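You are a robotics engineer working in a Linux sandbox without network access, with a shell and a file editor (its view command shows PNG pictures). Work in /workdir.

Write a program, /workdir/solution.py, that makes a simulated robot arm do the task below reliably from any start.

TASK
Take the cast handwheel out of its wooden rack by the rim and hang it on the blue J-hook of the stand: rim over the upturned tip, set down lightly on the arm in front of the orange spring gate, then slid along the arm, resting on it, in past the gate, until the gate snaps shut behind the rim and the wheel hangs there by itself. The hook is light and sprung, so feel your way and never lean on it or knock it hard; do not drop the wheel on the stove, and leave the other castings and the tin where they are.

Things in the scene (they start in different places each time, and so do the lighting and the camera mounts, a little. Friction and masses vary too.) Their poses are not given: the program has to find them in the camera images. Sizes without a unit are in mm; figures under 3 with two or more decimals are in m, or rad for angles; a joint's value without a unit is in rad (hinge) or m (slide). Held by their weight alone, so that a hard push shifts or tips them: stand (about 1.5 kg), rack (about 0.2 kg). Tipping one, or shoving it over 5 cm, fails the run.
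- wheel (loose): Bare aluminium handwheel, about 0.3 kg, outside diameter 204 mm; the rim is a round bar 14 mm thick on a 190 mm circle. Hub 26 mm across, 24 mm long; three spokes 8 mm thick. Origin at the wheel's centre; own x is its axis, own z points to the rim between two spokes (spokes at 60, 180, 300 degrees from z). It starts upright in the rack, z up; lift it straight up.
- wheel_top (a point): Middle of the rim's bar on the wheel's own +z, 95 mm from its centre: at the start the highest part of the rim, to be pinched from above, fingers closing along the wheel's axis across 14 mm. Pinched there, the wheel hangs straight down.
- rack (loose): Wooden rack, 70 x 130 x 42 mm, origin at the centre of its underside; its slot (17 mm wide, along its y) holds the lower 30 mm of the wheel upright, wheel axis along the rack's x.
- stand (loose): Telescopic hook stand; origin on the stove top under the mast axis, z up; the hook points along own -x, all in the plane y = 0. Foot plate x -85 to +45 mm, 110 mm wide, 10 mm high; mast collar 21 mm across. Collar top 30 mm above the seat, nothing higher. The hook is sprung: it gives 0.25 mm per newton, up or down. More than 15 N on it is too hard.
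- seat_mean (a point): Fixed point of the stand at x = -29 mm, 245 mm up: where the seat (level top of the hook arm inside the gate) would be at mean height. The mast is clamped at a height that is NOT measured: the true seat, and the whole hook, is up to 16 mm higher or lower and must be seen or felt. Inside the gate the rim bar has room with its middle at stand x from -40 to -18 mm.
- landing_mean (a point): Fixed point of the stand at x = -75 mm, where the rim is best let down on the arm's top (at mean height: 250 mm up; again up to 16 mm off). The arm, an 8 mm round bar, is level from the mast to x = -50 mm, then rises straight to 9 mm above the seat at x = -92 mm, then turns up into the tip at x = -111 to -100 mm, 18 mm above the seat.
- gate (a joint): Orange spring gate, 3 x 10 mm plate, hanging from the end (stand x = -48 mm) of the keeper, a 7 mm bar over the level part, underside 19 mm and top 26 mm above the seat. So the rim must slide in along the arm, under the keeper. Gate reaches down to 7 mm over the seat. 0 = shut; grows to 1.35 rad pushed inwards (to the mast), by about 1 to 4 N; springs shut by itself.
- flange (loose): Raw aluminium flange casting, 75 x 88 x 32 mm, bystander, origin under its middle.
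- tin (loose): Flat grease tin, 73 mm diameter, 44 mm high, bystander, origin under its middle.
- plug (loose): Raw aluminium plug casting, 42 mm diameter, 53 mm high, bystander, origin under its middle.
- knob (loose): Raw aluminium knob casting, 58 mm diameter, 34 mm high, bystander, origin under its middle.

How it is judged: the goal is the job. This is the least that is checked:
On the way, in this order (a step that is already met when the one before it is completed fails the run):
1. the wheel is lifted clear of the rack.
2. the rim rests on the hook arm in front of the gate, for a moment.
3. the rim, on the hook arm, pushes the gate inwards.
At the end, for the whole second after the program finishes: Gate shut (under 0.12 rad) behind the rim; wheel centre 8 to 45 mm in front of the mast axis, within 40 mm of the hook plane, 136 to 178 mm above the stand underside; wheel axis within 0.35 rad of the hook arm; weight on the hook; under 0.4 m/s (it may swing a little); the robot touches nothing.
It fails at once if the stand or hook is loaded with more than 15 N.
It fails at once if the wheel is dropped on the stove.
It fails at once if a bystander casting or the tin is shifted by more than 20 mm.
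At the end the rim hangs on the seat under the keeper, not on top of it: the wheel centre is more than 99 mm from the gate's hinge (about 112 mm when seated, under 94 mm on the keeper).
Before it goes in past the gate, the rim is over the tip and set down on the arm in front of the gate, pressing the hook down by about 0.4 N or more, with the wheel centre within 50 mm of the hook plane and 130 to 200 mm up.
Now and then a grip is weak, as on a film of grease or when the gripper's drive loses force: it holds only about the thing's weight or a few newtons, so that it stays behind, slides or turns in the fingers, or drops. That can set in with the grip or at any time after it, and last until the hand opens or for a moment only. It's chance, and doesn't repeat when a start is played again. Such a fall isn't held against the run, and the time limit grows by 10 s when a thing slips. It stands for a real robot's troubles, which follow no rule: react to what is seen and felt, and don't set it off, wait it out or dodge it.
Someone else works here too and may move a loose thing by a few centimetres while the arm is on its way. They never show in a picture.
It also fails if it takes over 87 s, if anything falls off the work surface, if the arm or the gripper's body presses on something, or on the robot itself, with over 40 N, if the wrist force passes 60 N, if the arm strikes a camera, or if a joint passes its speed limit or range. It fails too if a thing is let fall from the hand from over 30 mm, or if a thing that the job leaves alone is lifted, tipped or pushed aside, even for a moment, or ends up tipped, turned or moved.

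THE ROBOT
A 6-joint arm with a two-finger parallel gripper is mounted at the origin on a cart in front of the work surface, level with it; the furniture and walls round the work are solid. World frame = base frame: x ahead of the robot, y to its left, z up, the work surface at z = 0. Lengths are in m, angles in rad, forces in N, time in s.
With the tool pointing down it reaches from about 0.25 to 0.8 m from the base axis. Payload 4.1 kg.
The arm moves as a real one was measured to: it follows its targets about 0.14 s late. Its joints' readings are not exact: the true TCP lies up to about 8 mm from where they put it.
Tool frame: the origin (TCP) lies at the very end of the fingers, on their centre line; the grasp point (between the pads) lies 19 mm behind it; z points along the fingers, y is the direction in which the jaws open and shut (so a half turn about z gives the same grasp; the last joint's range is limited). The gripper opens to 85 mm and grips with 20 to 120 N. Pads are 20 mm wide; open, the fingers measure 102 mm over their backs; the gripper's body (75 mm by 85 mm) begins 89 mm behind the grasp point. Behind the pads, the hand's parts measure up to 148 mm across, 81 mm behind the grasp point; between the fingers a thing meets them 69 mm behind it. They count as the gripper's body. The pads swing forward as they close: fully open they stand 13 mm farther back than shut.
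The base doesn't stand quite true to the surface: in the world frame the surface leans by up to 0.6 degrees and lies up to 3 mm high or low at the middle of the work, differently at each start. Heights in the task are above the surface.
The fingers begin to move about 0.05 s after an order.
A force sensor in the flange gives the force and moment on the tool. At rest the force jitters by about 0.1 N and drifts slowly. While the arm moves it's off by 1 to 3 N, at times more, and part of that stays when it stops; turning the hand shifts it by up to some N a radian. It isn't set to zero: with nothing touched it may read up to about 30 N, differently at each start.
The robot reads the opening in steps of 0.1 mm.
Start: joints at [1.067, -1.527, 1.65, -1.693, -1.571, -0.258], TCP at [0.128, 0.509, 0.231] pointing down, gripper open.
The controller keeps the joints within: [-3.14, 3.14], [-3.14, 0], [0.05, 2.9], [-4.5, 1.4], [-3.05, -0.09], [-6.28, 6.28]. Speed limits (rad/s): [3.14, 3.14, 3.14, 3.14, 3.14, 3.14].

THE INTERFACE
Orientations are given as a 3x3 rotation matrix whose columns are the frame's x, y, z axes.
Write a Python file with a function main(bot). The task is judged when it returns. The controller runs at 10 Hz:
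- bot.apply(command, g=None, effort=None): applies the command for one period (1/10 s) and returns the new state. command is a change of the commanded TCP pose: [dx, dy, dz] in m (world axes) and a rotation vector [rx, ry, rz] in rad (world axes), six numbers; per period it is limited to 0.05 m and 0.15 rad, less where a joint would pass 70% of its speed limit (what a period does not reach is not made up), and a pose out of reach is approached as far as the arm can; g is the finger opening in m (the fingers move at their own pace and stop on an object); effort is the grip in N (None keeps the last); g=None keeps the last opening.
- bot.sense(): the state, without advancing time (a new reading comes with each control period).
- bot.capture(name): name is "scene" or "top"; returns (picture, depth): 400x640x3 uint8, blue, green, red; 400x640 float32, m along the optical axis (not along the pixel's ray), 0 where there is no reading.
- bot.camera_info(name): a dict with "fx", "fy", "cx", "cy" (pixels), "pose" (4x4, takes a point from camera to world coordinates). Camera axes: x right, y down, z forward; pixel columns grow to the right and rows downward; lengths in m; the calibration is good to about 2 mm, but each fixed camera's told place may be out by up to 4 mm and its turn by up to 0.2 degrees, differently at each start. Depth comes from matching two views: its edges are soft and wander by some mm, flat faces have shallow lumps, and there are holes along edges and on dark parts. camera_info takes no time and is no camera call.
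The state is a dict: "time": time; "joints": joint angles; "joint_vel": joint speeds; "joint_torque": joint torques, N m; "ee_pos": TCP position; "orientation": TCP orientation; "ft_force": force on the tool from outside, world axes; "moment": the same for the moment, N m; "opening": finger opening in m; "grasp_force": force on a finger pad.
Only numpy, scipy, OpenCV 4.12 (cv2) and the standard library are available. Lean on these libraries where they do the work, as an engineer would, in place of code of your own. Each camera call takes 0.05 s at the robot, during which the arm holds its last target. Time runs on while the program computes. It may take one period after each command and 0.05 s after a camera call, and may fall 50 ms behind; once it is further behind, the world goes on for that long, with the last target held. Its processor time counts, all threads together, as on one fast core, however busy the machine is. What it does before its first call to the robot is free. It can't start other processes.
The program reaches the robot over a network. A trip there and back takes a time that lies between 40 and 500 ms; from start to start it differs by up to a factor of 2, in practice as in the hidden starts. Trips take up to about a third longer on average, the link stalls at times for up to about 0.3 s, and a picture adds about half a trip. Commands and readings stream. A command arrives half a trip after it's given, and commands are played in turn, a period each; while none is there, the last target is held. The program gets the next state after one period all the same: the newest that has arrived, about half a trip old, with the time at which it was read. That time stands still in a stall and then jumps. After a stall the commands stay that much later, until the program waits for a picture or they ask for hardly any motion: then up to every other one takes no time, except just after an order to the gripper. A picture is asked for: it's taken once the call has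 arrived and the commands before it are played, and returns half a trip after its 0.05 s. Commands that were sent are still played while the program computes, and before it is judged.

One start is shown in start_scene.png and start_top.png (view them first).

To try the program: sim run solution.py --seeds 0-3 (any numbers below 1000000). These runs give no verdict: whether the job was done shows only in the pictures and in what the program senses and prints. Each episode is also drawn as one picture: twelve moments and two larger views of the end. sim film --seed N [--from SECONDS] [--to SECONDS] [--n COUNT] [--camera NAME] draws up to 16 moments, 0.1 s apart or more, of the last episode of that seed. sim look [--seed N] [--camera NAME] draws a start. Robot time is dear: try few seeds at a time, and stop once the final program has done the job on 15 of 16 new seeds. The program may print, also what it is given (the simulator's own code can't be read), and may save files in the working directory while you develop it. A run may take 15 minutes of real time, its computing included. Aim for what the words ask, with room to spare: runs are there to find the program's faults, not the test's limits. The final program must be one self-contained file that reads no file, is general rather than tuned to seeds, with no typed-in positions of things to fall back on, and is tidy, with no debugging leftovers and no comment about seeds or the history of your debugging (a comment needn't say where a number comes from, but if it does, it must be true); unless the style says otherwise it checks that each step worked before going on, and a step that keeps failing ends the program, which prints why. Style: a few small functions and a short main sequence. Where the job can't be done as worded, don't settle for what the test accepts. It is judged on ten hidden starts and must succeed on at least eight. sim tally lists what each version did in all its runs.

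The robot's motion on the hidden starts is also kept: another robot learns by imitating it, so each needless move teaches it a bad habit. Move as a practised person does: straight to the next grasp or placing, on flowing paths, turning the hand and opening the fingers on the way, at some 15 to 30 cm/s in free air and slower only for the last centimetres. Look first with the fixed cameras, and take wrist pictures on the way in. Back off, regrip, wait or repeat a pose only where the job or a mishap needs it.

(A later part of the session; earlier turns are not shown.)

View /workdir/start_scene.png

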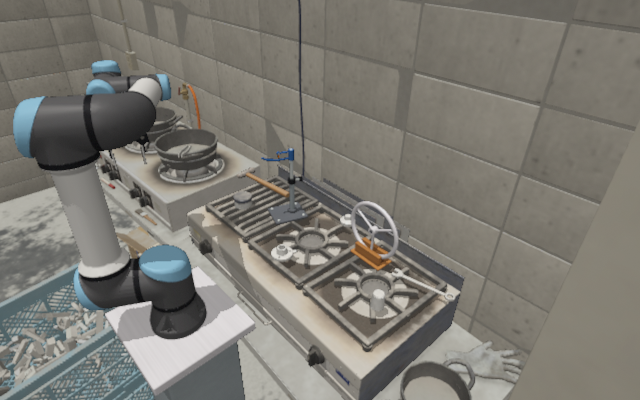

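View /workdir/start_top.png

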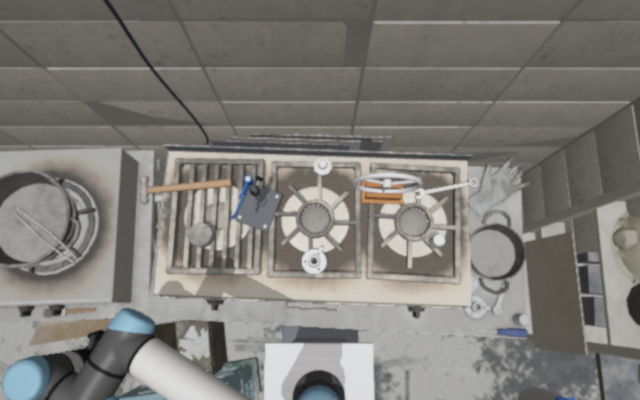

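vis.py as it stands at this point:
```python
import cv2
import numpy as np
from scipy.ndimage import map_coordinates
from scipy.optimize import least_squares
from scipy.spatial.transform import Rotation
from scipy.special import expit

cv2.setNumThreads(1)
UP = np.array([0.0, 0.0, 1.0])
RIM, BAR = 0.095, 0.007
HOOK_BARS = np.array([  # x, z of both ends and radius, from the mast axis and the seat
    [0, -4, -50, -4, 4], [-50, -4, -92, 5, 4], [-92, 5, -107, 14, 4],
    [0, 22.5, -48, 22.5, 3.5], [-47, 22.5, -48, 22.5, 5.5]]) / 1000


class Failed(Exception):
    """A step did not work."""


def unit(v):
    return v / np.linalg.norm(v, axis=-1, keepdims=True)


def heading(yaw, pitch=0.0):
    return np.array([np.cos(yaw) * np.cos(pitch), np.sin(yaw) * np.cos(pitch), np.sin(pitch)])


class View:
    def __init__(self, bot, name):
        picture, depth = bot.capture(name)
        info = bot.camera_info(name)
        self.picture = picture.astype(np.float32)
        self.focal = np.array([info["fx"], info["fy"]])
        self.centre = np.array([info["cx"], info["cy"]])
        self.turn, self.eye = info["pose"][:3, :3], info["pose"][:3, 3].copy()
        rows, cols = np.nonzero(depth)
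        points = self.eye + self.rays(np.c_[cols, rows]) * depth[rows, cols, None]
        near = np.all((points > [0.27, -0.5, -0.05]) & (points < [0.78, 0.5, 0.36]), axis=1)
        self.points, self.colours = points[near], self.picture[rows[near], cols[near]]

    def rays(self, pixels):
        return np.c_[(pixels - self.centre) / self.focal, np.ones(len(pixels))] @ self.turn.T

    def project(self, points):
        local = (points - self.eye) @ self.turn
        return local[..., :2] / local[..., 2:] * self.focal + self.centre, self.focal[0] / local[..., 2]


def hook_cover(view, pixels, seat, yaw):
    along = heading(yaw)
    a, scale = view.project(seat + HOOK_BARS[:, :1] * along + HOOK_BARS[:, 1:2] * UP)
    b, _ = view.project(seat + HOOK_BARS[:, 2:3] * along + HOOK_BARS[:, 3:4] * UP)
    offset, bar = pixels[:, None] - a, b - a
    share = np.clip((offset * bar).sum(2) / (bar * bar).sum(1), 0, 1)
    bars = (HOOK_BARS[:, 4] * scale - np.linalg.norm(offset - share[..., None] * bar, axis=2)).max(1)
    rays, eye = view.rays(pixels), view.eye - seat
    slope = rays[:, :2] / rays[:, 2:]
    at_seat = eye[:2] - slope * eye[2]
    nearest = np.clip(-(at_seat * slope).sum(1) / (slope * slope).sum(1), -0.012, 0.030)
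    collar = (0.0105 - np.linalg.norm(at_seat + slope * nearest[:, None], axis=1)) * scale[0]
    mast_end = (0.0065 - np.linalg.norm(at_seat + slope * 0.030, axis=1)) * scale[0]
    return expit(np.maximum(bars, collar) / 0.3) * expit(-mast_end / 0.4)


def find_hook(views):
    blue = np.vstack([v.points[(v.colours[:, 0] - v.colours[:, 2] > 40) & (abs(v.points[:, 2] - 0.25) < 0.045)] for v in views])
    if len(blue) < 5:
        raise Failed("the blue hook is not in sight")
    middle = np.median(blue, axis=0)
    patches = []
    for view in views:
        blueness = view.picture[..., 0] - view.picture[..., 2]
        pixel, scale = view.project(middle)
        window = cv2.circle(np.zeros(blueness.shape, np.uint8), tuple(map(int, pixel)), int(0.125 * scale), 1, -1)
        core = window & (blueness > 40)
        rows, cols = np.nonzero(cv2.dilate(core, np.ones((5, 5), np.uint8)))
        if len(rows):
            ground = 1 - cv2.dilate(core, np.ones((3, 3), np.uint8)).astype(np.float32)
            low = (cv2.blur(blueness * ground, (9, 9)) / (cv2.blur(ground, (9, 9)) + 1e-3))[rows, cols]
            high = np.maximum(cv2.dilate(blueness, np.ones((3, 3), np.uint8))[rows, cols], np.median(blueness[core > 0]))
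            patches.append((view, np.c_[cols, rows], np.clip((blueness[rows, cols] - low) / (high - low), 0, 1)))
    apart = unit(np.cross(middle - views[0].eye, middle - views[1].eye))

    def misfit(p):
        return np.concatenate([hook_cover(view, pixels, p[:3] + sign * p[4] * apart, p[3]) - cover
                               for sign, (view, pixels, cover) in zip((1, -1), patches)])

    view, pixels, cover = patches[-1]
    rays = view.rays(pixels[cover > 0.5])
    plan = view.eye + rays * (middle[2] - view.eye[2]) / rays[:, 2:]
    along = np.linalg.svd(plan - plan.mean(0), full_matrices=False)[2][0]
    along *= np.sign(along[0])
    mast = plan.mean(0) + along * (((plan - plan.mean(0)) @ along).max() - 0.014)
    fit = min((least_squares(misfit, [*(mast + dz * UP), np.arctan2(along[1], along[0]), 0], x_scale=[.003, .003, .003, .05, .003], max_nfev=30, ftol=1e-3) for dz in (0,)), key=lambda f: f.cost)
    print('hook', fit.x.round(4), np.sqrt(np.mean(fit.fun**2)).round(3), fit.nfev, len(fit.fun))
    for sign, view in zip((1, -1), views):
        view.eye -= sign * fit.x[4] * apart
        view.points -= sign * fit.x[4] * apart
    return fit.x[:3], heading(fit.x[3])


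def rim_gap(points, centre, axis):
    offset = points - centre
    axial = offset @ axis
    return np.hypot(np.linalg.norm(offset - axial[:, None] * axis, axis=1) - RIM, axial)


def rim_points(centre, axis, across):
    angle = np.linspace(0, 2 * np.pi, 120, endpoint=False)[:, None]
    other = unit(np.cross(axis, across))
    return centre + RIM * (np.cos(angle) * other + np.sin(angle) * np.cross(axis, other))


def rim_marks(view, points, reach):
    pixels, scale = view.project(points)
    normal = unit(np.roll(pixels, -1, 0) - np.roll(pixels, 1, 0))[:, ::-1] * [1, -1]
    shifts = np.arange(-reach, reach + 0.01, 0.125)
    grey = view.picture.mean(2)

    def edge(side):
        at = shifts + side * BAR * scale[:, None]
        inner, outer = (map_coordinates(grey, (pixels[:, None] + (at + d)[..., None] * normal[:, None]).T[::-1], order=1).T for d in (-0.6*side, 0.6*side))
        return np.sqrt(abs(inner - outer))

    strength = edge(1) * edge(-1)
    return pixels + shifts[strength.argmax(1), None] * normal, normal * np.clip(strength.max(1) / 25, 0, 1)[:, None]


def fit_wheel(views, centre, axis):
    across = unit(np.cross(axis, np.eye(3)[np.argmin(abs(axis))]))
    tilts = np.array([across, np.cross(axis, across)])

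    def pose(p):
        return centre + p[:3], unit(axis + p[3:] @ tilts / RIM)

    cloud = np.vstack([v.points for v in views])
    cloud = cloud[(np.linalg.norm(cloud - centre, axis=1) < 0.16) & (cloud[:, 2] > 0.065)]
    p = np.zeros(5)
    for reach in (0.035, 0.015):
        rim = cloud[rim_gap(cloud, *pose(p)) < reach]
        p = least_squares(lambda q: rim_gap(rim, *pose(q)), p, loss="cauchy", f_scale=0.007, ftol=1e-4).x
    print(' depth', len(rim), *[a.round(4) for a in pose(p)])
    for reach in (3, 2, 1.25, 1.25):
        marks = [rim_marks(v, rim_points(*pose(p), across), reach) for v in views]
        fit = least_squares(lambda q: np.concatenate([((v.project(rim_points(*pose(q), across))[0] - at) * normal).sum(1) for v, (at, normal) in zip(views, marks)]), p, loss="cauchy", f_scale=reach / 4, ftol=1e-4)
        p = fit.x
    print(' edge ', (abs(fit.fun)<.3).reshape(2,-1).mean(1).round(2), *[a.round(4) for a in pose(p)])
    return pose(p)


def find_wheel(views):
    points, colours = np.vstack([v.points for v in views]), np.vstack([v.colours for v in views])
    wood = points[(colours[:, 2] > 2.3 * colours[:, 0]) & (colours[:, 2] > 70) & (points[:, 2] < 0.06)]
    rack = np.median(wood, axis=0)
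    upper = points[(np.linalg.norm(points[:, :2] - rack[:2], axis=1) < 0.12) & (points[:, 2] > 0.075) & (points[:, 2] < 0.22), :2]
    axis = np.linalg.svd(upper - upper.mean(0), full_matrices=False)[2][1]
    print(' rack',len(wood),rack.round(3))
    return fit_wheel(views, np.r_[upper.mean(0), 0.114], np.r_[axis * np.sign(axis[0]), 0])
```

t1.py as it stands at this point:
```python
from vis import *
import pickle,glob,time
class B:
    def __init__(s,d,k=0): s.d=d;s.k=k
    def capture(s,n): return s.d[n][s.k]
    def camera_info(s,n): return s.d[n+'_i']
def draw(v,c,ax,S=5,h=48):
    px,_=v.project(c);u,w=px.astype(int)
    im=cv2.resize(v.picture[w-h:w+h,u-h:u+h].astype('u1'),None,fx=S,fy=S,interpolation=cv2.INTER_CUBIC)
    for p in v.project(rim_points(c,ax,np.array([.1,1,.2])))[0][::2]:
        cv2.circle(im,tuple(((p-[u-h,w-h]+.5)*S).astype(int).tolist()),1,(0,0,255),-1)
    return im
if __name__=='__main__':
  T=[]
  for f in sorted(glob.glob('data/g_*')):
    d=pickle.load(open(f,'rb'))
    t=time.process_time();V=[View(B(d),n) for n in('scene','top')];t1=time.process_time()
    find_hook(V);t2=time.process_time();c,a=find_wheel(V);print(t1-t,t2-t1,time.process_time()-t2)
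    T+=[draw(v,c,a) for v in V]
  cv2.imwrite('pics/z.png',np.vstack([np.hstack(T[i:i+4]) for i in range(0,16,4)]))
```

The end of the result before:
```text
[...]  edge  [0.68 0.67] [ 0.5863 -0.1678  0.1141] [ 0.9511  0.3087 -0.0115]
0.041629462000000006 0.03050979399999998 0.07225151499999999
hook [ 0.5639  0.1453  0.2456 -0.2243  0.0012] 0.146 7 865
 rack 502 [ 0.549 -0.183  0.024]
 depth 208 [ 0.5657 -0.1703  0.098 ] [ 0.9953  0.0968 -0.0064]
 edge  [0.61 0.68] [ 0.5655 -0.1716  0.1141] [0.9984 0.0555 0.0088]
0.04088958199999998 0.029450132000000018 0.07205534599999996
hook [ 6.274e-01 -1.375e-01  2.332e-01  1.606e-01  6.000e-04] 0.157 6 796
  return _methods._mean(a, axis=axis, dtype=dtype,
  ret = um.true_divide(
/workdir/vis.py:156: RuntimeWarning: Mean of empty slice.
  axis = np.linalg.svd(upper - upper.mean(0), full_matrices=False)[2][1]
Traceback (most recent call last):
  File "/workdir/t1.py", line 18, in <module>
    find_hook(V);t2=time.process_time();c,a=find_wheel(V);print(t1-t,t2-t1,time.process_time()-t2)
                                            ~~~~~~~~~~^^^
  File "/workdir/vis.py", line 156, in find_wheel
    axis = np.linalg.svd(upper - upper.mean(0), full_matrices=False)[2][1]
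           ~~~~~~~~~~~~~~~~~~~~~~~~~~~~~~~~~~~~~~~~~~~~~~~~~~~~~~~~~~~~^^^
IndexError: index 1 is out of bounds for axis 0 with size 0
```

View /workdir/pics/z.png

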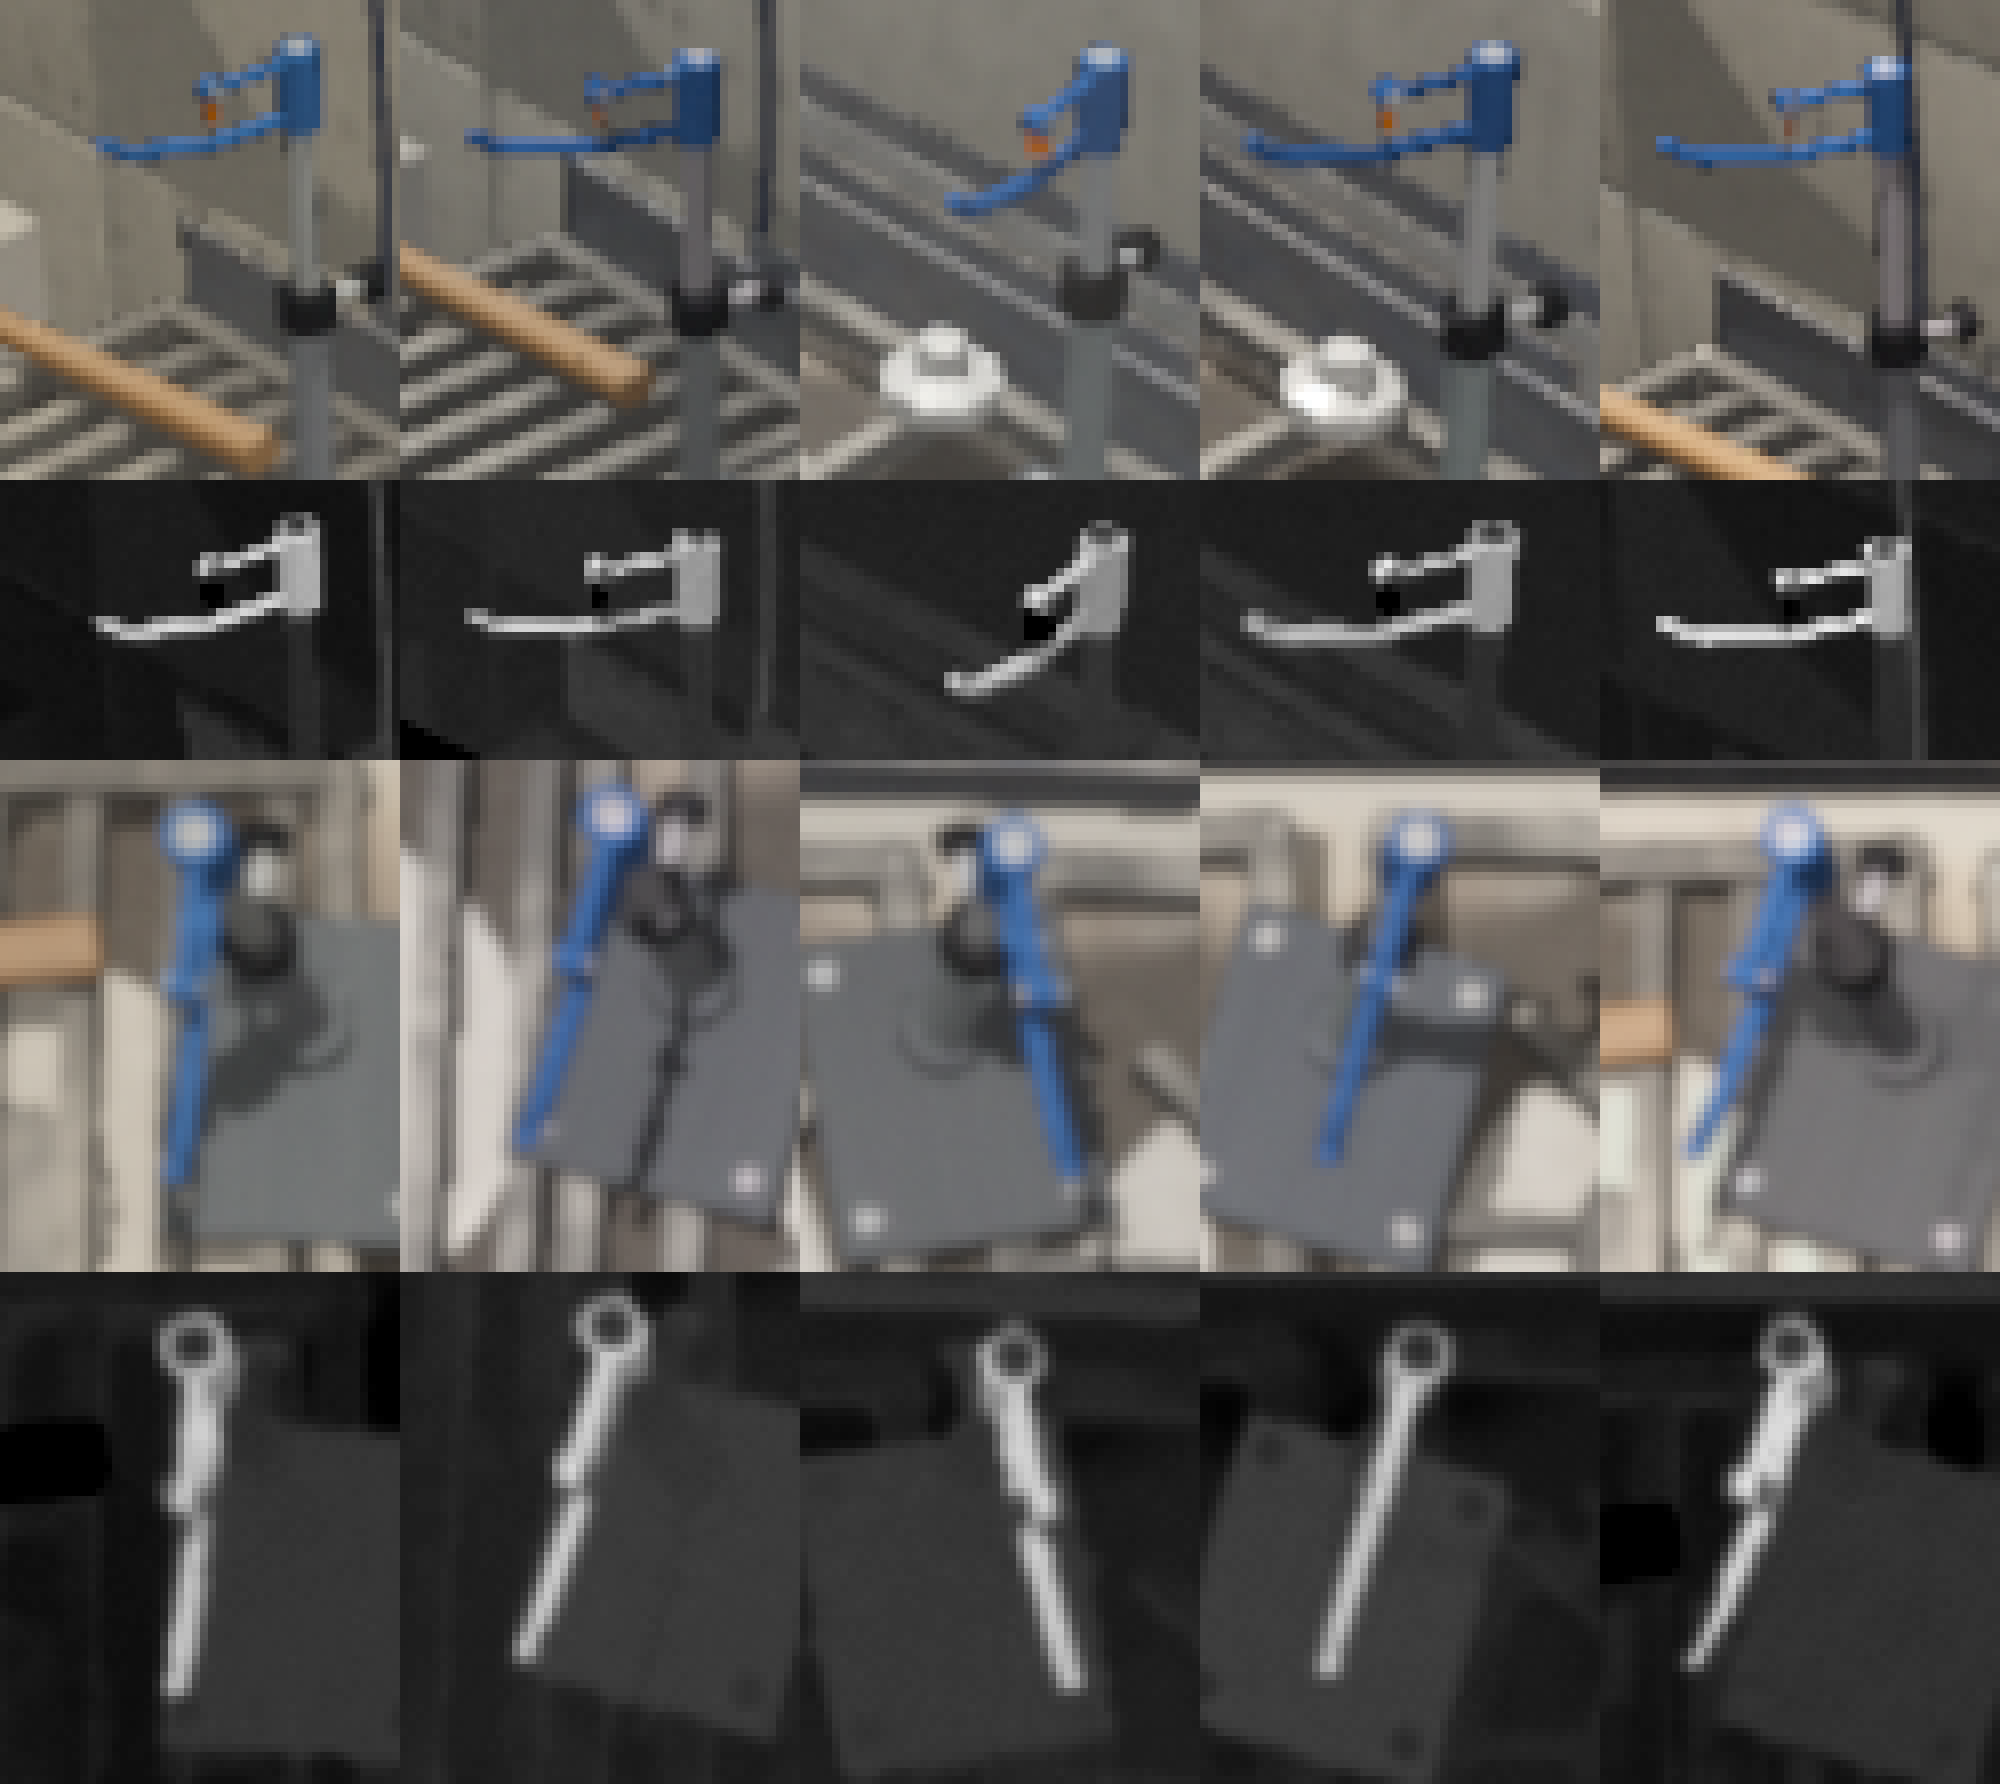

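```bash
cd /workdir; python3 - <<'E'
s=open('vis.py').read()
s=s[:s.index('def rim_gap')]+'''def rim_points(centre, axis, across):
    angle = np.linspace(0, 2 * np.pi, 120, endpoint=False)[:, None]
    other = unit(np.cross(axis, across))
    return centre + RIM * (np.cos(angle) * other + np.sin(angle) * np.cross(axis, other))


def bar_strength(view, points, shifts):
    """How much the picture looks like the rim's bar at pixel shifts across a ring of points."""
    pixels, scale = view.project(points)
    normal = unit(np.roll(pixels, -1, 0) - np.roll(pixels, 1, 0))[:, ::-1] * [1, -1]

    def grey(at):
        return map_coordinates(view.grey, (pixels[:, None] + at[..., None] * normal[:, None]).T[::-1], order=1).T

    half = BAR * scale[:, None]
    edges = [abs(grey(at + 0.6) - grey(at - 0.6)) for at in (shifts - half, shifts + half)]
    strength = np.sqrt(edges[0] * edges[1])
    return pixels, normal, strength / (strength + 20)


def fit_wheel(views, centre, axis, span=0.021):
    across = unit(np.cross(axis, np.eye(3)[np.argmin(abs(axis))]))
    tilts = np.array([across, np.cross(axis, across)])

    def pose(p):
        return centre + p[:3], unit(axis + p[3:] @ tilts / RIM)

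    def ring(p):
        return rim_points(*pose(p), across)

    steps = np.arange(-span, span + 0.001, 0.003)
    moves = np.stack(np.meshgrid(steps, steps, steps), -1).reshape(-1, 3)
    score = 0
    for view in views:
        points = ring(np.zeros(5))[::2]
        pixels, normal, strength = bar_strength(view, points, np.arange(-60, 61) / 3)
        slopes = np.array([((view.project(points + d)[0] - pixels) * normal).sum(1) for d in np.eye(3) / 1000]) * 1000
        score += strength[np.arange(len(points)), np.clip(moves @ slopes * 3 + 60.5, 0, 120).astype(int)].mean(1)
    p = np.r_[moves[score.argmax()], 0, 0]
    for reach in (2.5, 2, 1.25, 1.25):
        shifts = np.arange(-reach, reach + 0.01, 0.125)
        marks = [bar_strength(view, ring(p), shifts) for view in views]

        def misfit(q):
            points = ring(q)
            return np.concatenate([(((view.project(points)[0] - pixels) * normal).sum(1) - shifts[strength.argmax(1)]) * strength.max(1)
                                   for view, (pixels, normal, strength) in zip(views, marks)])

        p = least_squares(misfit, p, loss="cauchy", f_scale=reach / 6, ftol=1e-3).x
    match = [bar_strength(view, ring(p), np.zeros(1))[2].mean() for view in views]
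    print(' wheel', moves[score.argmax()].round(3), np.round(match,2), *[a.round(4) for a in pose(p)])
    return *pose(p), np.mean(match)


def find_wheel(views, mast):
    points = np.vstack([v.points for v in views])
    upper = points[(np.linalg.norm(points[:, :2] - mast[:2], axis=1) > 0.12) & (points[:, 2] > 0.08) & (points[:, 2] < 0.21)&(points[:,0]<0.72), :2]
    upper = upper[np.linalg.norm(upper - np.median(upper, axis=0), axis=1) < 0.14]
    across, axis = np.linalg.svd(upper - upper.mean(0), full_matrices=False)[2]
    middle = axis * np.median(upper @ axis) + across * np.percentile(upper @ across, [2, 98]).mean()
    return fit_wheel(views, np.r_[middle, 0.114], np.r_[axis * np.sign(axis[0]), 0])
'''
s=s.replace("        self.focal =","        self.grey = cv2.cvtColor(self.picture, cv2.COLOR_BGR2GRAY)\n        self.focal =")
open('vis.py','w').write(s)
E
sed -i 's/find_hook(V);/m,_=find_hook(V);/; s/c,a=find_wheel(V)/c,a,_=find_wheel(V,m)/; 1a np.set_printoptions(suppress=True)' t1.py; OMP_NUM_THREADS=1 python3 t1.py
```

View /workdir/pics/z.png

```text
hook [ 0.6033  0.1994  0.2546 -0.0601 -0.0027] 0.139 7 853
 wheel [-0.015 -0.021  0.012] [0.51 0.38] [ 0.5731 -0.1789  0.1262] [ 0.9591  0.283  -0.0053]
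0.042149331999999984 0.030006933999999985 0.02430404900000005
hook [ 0.5639  0.1453  0.2456 -0.2243  0.0012] 0.146 7 865
 wheel [-0.003 -0.012 -0.   ] [0.59 0.51] [ 0.5655 -0.1715  0.1141] [0.9985 0.0548 0.0092]
0.03744776900000002 0.02843037199999998 0.024836019000000042
hook [ 0.6274 -0.1375  0.2332  0.1606  0.0006] 0.157 6 796
 wheel [-0.     0.003  0.003] [0.6  0.53] [0.614  0.1499 0.1198] [ 0.9423 -0.3347 -0.0045]
0.035147547 0.024401789000000007 0.025103509000000024
hook [ 0.6086 -0.1481  0.2502 -0.3179  0.0033] 0.131 7 857
 wheel [-0.003 -0.006  0.003] [0.58 0.52] [0.5823 0.1544 0.1166] [ 0.9598 -0.2806 -0.0017]
0.033975626000000037 0.028016982000000024 0.02355668700000002
hook [ 0.6233  0.1836  0.2624 -0.3134 -0.0003] 0.153 7 866
 wheel [-0.009 -0.009 -0.   ] [0.65 0.5 ] [ 0.5629 -0.1744  0.114 ] [ 0.989  -0.1479 -0.0028]
0.03595234800000002 0.028317301999999933 0.024507498000000072
hook [ 0.6046 -0.1725  0.259  -0.2327 -0.0004] 0.146 6 887
 wheel [-0.003 -0.003 -0.   ] [0.55 0.4 ] [0.6352 0.1719 0.1139] [ 0.9586 -0.2848 -0.0005]
0.035263767 0.025536320000000057 0.024114577999999942
hook [ 0.6415 -0.1563  0.2662 -0.1215  0.0011] 0.156 9 814
 wheel [-0.006 -0.006  0.009] [0.6  0.45] [0.6035 0.1527 0.1223] [ 0.9962 -0.0874 -0.0067]
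0.034148665999999994 0.03346402599999998 0.024583719000000004
hook [0.61   0.1928 0.245  0.2333 0.0008] 0.148 8 775
 wheel [-0.006 -0.012 -0.003] [0.61 0.48] [ 0.586  -0.1376  0.1121] [ 0.9823 -0.1875 -0.0002]
0.034890237000000046 0.029306071999999905 0.024497129000000006
```

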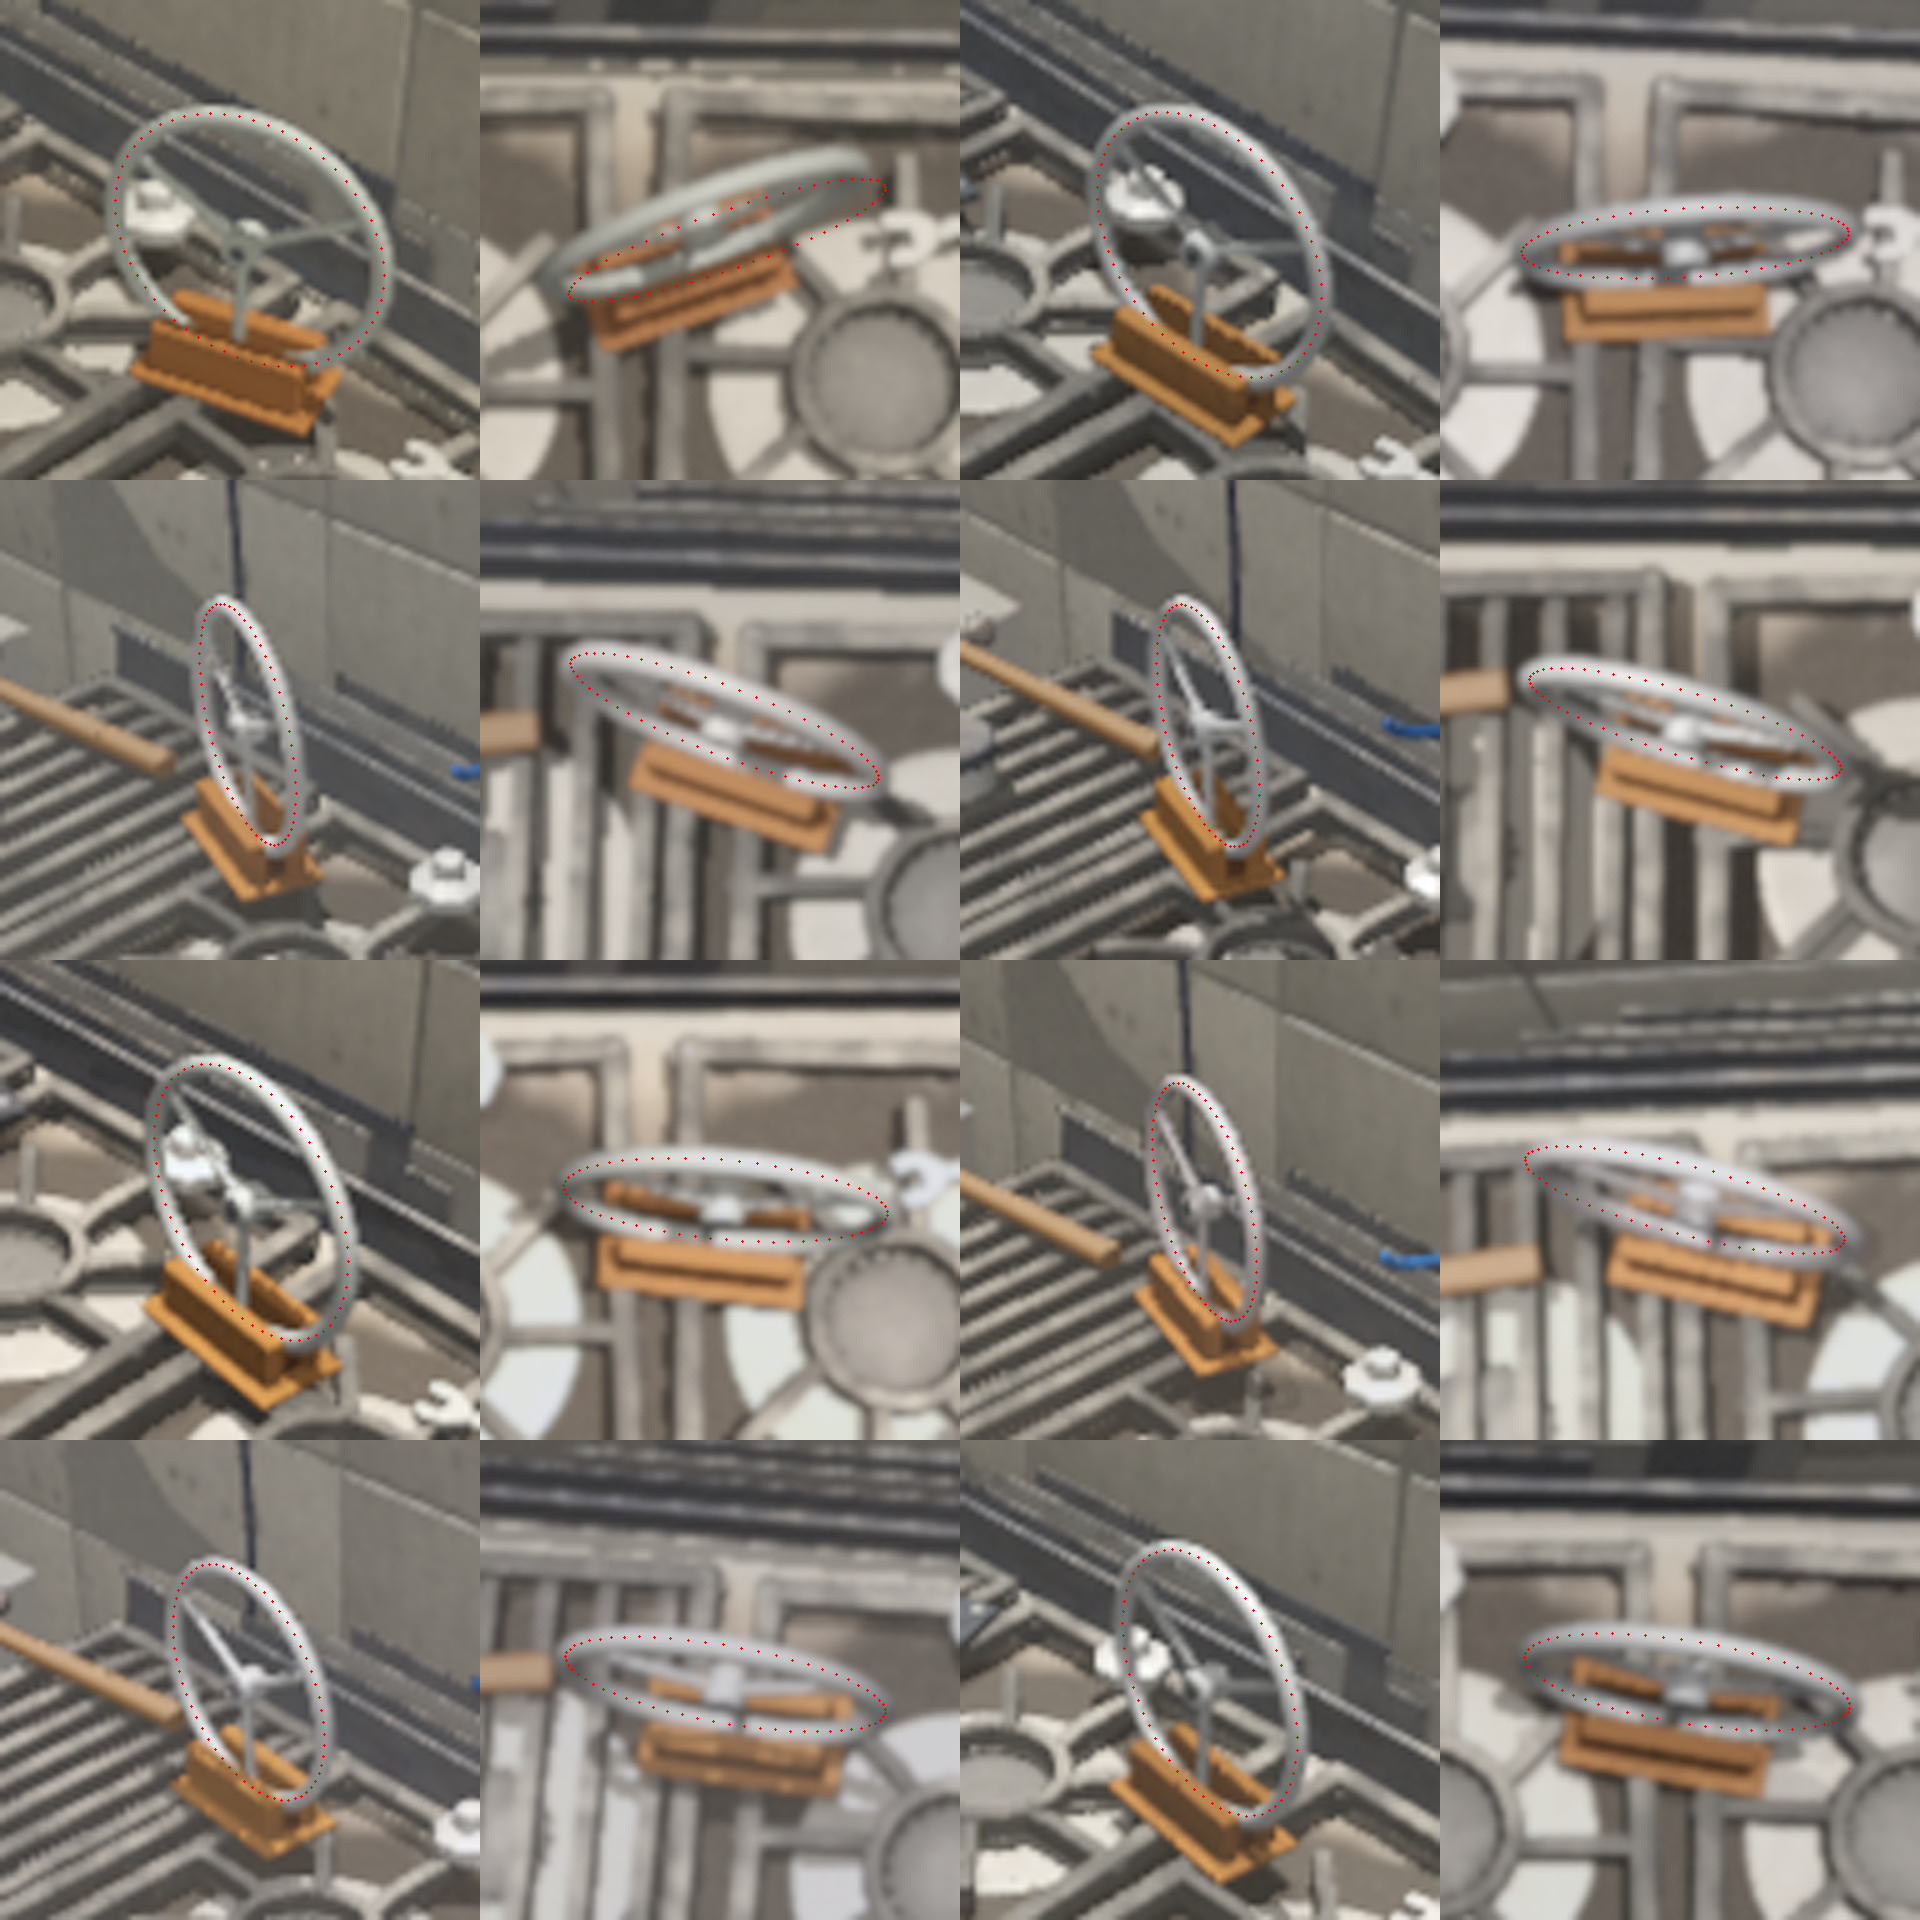

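```bash
cd /workdir; python3 - <<'E'
s=open('vis.py').read()
s=s.replace("        self.focal =","        self.depth = cv2.erode(depth, np.ones((3, 3), np.uint8))\n        self.focal =")
s=s.replace("""    def grey(at):
        return map_coordinates(view.grey, (pixels[:, None] + at[..., None] * normal[:, None]).T[::-1], order=1).T
""","""    def read(image, at, order=1):
        return map_coordinates(image, (pixels[:, None] + at[..., None] * normal[:, None]).T[::-1], order=order).T
""").replace("abs(grey(at + 0.6) - grey(at - 0.6))","abs(read(view.grey, at + 0.6) - read(view.grey, at - 0.6))")
s=s.replace("    strength = np.sqrt(edges[0] * edges[1])\n","    solid = read(view.depth, shifts, 0) < view.focal[0] / scale[:, None] + 0.05\n    strength = np.sqrt(edges[0] * edges[1]) * solid\n")
s=s.replace("    print(' wheel'","    #print(' wheel'")
s=s.replace("def fit_wheel(views, centre, axis, span=0.021):","def fit_ring(views, centre, axis, span=0.021):")
s=s.replace("def find_wheel(",'''def fit_wheel(views, centre, axis):
    r = max((fit_ring(views, centre, Rotation.from_rotvec(yaw * UP).apply(axis)) for yaw in (0, -0.07, 0.07)), key=lambda fit: fit[2])
    print('wheel', *[np.round(a,4) for a in r], 'from', centre.round(4), axis.round(3))
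    return r


def find_wheel(''')
open('vis.py','w').write(s)
E
OMP_NUM_THREADS=1 python3 t1.py | grep wheel
cat > mot.py <<'E'

from scipy.interpolate import BSpline
ROLL = 0.44


class Arm:
    def __init__(self, bot):
        self.bot, self.state = bot, bot.sense()
        self.pos, self.turn = self.state["ee_pos"].copy(), Rotation.from_matrix(self.state["orientation"])

    def step(self, pos=None, turn=None, **grip):
        pos, turn = self.pos if pos is None else pos, self.turn if turn is None else turn
        self.state = self.bot.apply(np.r_[pos - self.pos, (turn * self.turn.inv()).as_rotvec()], **grip)
        self.pos, self.turn = pos, turn
        return self.state

    def hold(self, n, **grip):
        return [self.step(**grip) for _ in range(n)]

    def move(self, points, turn=None, speed=0.28, accel=0.6, turn_from=0.0, **grip):
        points = np.array([self.pos, *points])
        degree = min(2, len(points) - 1)
        knots = np.r_[[0] * degree, np.linspace(0, 1, len(points) - degree + 1), [1] * degree]
        path = BSpline(knots, points, degree)(np.linspace(0, 1, 200))
        run = np.r_[0, np.cumsum(np.linalg.norm(np.diff(path, axis=0), axis=1))]
        start = self.turn
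        swing = np.zeros(3) if turn is None else (turn * start.inv()).as_rotvec()
        ramp = min(speed / accel, np.sqrt(run[-1] / accel)) + 1e-6
        count = int(np.ceil(10 * max(run[-1] / (accel * ramp) + ramp, np.linalg.norm(swing) / 0.6)))
        times = (np.arange(count) + 0.5) / 10
        pace = np.minimum(np.minimum(times, times[::-1]), ramp)
        for share in np.cumsum(pace) / pace.sum():
            turned = np.clip((share - turn_from) / (1 - turn_from), 0, 1)
            self.step(np.array([np.interp(share * run[-1], run, c) for c in path.T]),
                      Rotation.from_rotvec(swing * turned * turned * (3 - 2 * turned)) * start, **grip)


def hand(axis, roll=0.0):
    axis = unit(axis * [1, 1, 0])
    return Rotation.from_rotvec(-roll * axis) * Rotation.from_matrix(np.c_[np.cross(UP, axis), axis, -UP])


def look(bot):
    return [View(bot, n) for n in ("scene", "top")]


def arm_top(x):
    return max(0.0, (-0.050 - x) * 9 / 42)


def run(bot):
    arm = Arm(bot)
    views = look(bot)
    seat, along = find_hook(views)
    centre, axis, _ = find_wheel(views, seat)
    over = centre + (RIM + 0.035) * UP
    arm.move([np.r_[(0.7 * arm.pos + 0.3 * over)[:2], 0.35], np.r_[(0.1 * arm.pos + 0.9 * over)[:2], 0.35], over], hand(axis), g=0.055)
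    views = look(bot)
    seat, along = find_hook(views)
    centre, axis, _ = find_wheel(views, seat)
    arm.move([centre + (RIM - 0.021) * UP], hand(axis), speed=0.15)
    bot.mark('close')
    for g in (0.04, 0.03, 0.022, 0.015, 0, 0, 0, 0):
        arm.step(g=g, effort=80)
    bot.mark('lift')
    inhand = arm.turn.inv().apply(centre - arm.pos)
    turn = hand(along, ROLL)
    goal = seat - 0.14 * along + (0.030 - 0.088) * UP
    pre = goal - turn.apply(inhand)
    up = arm.pos + 0.09 * UP
    arm.move([up - 0.04 * UP, up, up + along * min(0, (pre - up) @ along - 0.02) + 0.25 * (pre - up - along * ((pre - up) @ along)), pre], turn, turn_from=0.2, speed=0.25)
    arm.hold(2)
    bot.mark('look')
    views = look(bot)
    s2, a2 = find_hook(views)
    centre, axis, _ = fit_wheel(views, goal, along)
    top = centre + RIM * unit(UP - axis * axis[2]) - BAR * UP
    origin = arm.pos + seat - top
    bot.mark('thread', origin=origin, along=along)
    def at(x, z): return origin + x * along + (arm_top(x) + z) * UP
    arm.move([at(-0.078, 0.024), at(-0.075, 0.005)], speed=0.1, accel=0.3)
    zero = np.mean([s["ft_force"] for s in arm.hold(6)[-2:]], 0)
    bot.mark('down', zero=zero)
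    z = 0.005
    while z > -0.008:
        z -= 0.0004
        s = arm.step(at(-0.075, z))
        if s["ft_force"][2] - zero[2] > 1.2: break
    def felt(s):
        d = s["ee_pos"] - origin
        return d[2] - arm_top(d @ along) + (s["ft_force"][2] - zero[2]) / 4000
    level = felt(s)
    bot.mark('rest')
    for i in range(6):
        s = arm.step(at(-0.075, level - 0.0005)); level += 0.4 * (felt(s) - level)
    bot.mark('slide')
    for x in np.arange(-0.075, -0.0265, 0.001):
        s = arm.step(at(x, level - 0.0005)); level += 0.4 * (felt(s) - level)
        if np.linalg.norm(s["ft_force"] - zero) > 9: break
    bot.mark('in')
    arm.hold(5)
    views = look(bot); find_hook(views)
    c, a, _ = fit_wheel(views, seat - 0.028 * along - 0.088 * UP, along); print('rel', (c - seat) @ np.c_[along, np.cross(UP, along), UP])
    bot.mark('open')
    for g in (0.016, 0.02, 0.03, 0.04, .04): arm.step(g=g)
    arm.move([arm.pos + arm.turn.apply([0, 0, -0.07])])
    arm.hold(3)
    views = look(bot); find_hook(views)
    c, a, _ = fit_wheel(views, seat - 0.028 * along - 0.088 * UP, along); print('rel', (c - seat) @ np.c_[along, np.cross(UP, along), UP])
E
cat > rec.py <<'E'

import pickle, time
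np.set_printoptions(suppress=True)
class Rec:
    def __init__(s, b): s.b=b; s.log=[]; s.caps=[]; s.marks=[]; s.cmd=b.sense()['ee_pos'].copy()
    def sense(s): return s.b.sense()
    def camera_info(s,n): return s.b.camera_info(n)
    def capture(s,n):
        r=s.b.capture(n); s.caps.append((n,r,len(s.log))); return r
    def apply(s,c,**k):
        r=s.b.apply(c,**k); s.cmd=s.cmd+c[:3]; s.log.append(dict(r,cmd=s.cmd,**k)); return r
    def mark(s,n,**k): s.marks.append((n,len(s.log),k))
def main(bot):
    global REC
    r=REC=Rec(bot); info={n:bot.camera_info(n) for n in('scene','top')}
    try: run(r)
    finally:
        f='data/r_%05d.pkl'%(abs(info['top']['pose'][0,3])*1e7%1e5); print(f)
        pickle.dump(dict(log=r.log,caps=r.caps,marks=r.marks,info=info),open(f,'wb'))
E
cat > show.py <<'E'
import pickle,sys,numpy as np
np.set_printoptions(suppress=True,linewidth=200,formatter={'float':lambda x:'%7.2f'%x})
d=pickle.load(open(sys.argv[1],'rb'));M={i:n for n,i,k in d['marks']};K={}
for n,i,k in d['marks'][::-1]:K.update(k)
a=K.get('along',np.array([1.,0,0]));R=np.c_[a,np.cross([0,0,1],a),[0,0,1]];o=K.get('origin',0);z=K.get('zero',0)
on=False
for i,s in enumerate(d['log']):
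    if i in M:
        if M[i]==sys.argv[2]: on=True
        if len(sys.argv)>3 and M[i]==sys.argv[3]: on=False
        if on: print(M[i])
    if on: print('%5.2f'%s['time'],(s['cmd']-o)@R*1e3,(s['ee_pos']-o)@R*1e3,(s['ft_force']-z)@R,s['moment']@R*10,'%.1f %.0f'%(s['opening']*1e3,s['grasp_force']))
E
cat vis.py mot.py rec.py > dev.py; time sim run dev.py --seeds 0; python3 show.py data/r_* close
```

```text
wheel [ 0.5863 -0.1678  0.114 ] [ 0.9511  0.3087 -0.0112] 0.4972 from [ 0.5875 -0.1573  0.114 ] [0.969 0.248 0.   ]
wheel [ 0.5655 -0.1715  0.1141] [0.9984 0.0549 0.0094] 0.5539 from [ 0.5697 -0.159   0.114 ] [1.    0.014 0.   ]
wheel [0.614  0.1499 0.1198] [ 0.9423 -0.3347 -0.0045] 0.5654 from [0.6155 0.1492 0.114 ] [ 0.947 -0.322  0.   ]
wheel [0.5823 0.1544 0.1166] [ 0.9598 -0.2806 -0.0017] 0.5461 from [0.5844 0.1587 0.114 ] [ 0.95  -0.312  0.   ]
wheel [ 0.5629 -0.1744  0.114 ] [ 0.989  -0.1479 -0.0028] 0.5751 from [ 0.571  -0.1667  0.114 ] [ 0.987 -0.163  0.   ]
wheel [0.6349 0.1714 0.1141] [ 0.9582 -0.2861 -0.0011] 0.4752 from [0.6367 0.1724 0.114 ] [ 0.952 -0.306  0.   ]
wheel [0.6035 0.1527 0.1223] [ 0.9962 -0.0872 -0.0067] 0.5246 from [0.609  0.1566 0.114 ] [ 0.996 -0.088  0.   ]
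wheel [ 0.586  -0.1376  0.1121] [ 0.9822 -0.1876 -0.0004] 0.5435 from [ 0.5918 -0.1275  0.114 ] [ 0.973 -0.231  0.   ]
seed 0: stopped at 3.65 s: the program stopped with an error, or used up its computing time (3.65 s, 0.15 s of it while the program computed)
  peaks (forces smoothed over 0.04 s; joint_speed as a share of its limit): {'wrist_N': 1.03, 'joint_speed': 0.17}
  printed:
    numpy/_core/fromnumeric.py:3860: RuntimeWarning: Mean of empty slice.
      return _methods._mean(a, axis=axis, dtype=dtype,
    numpy/_core/_methods.py:136: RuntimeWarning: invalid value encountered in divide
      ret = um.true_divide(
    /workdir/dev.py:169: RuntimeWarning: Mean of empty slice.
      across, axis = np.linalg.svd(upper - upper.mean(0), full_matrices=False)[2]
    Traceback (most recent call last):
      File "/workdir/dev.py", line 296, in main
        try: run(r)
             ~~~^^^
      File "/workdir/dev.py", line 231, in run
        centre, axis, _ = find_wheel(views, seat)
                          ~~~~~~~~~~^^^^^^^^^^^^^
      File "/workdir/dev.py", line 169, in find_wheel
        across, axis = np.linalg.svd(upper - upper.mean(0), full_matrices=False)[2]
        ^^^^^^^^^^^^
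    ValueError: not enough values to unpack (expected 2, got 0)
    hook [ 0.6274 -0.1375  0.2331  0.1606  0.0006] 0.156 6 796
    wheel [0.6139 0.1498 0.1198] [ 0.9422 -0.3351 -0.0042] 0.5659 from [0.6195 0.1598 0.114 ] [ 0.944 -0.329  0.   ]
    hook [ 33.1072 -27.7718  13.2845   1.0101 -44.6433] 0.582 20 1416
    data/r_31419.pkl
seed 0 drawn, picture: /workdir/pics/film_9_0.png
1 run

real	0m12.725s
user	0m0.016s
sys	0m0.012s
```

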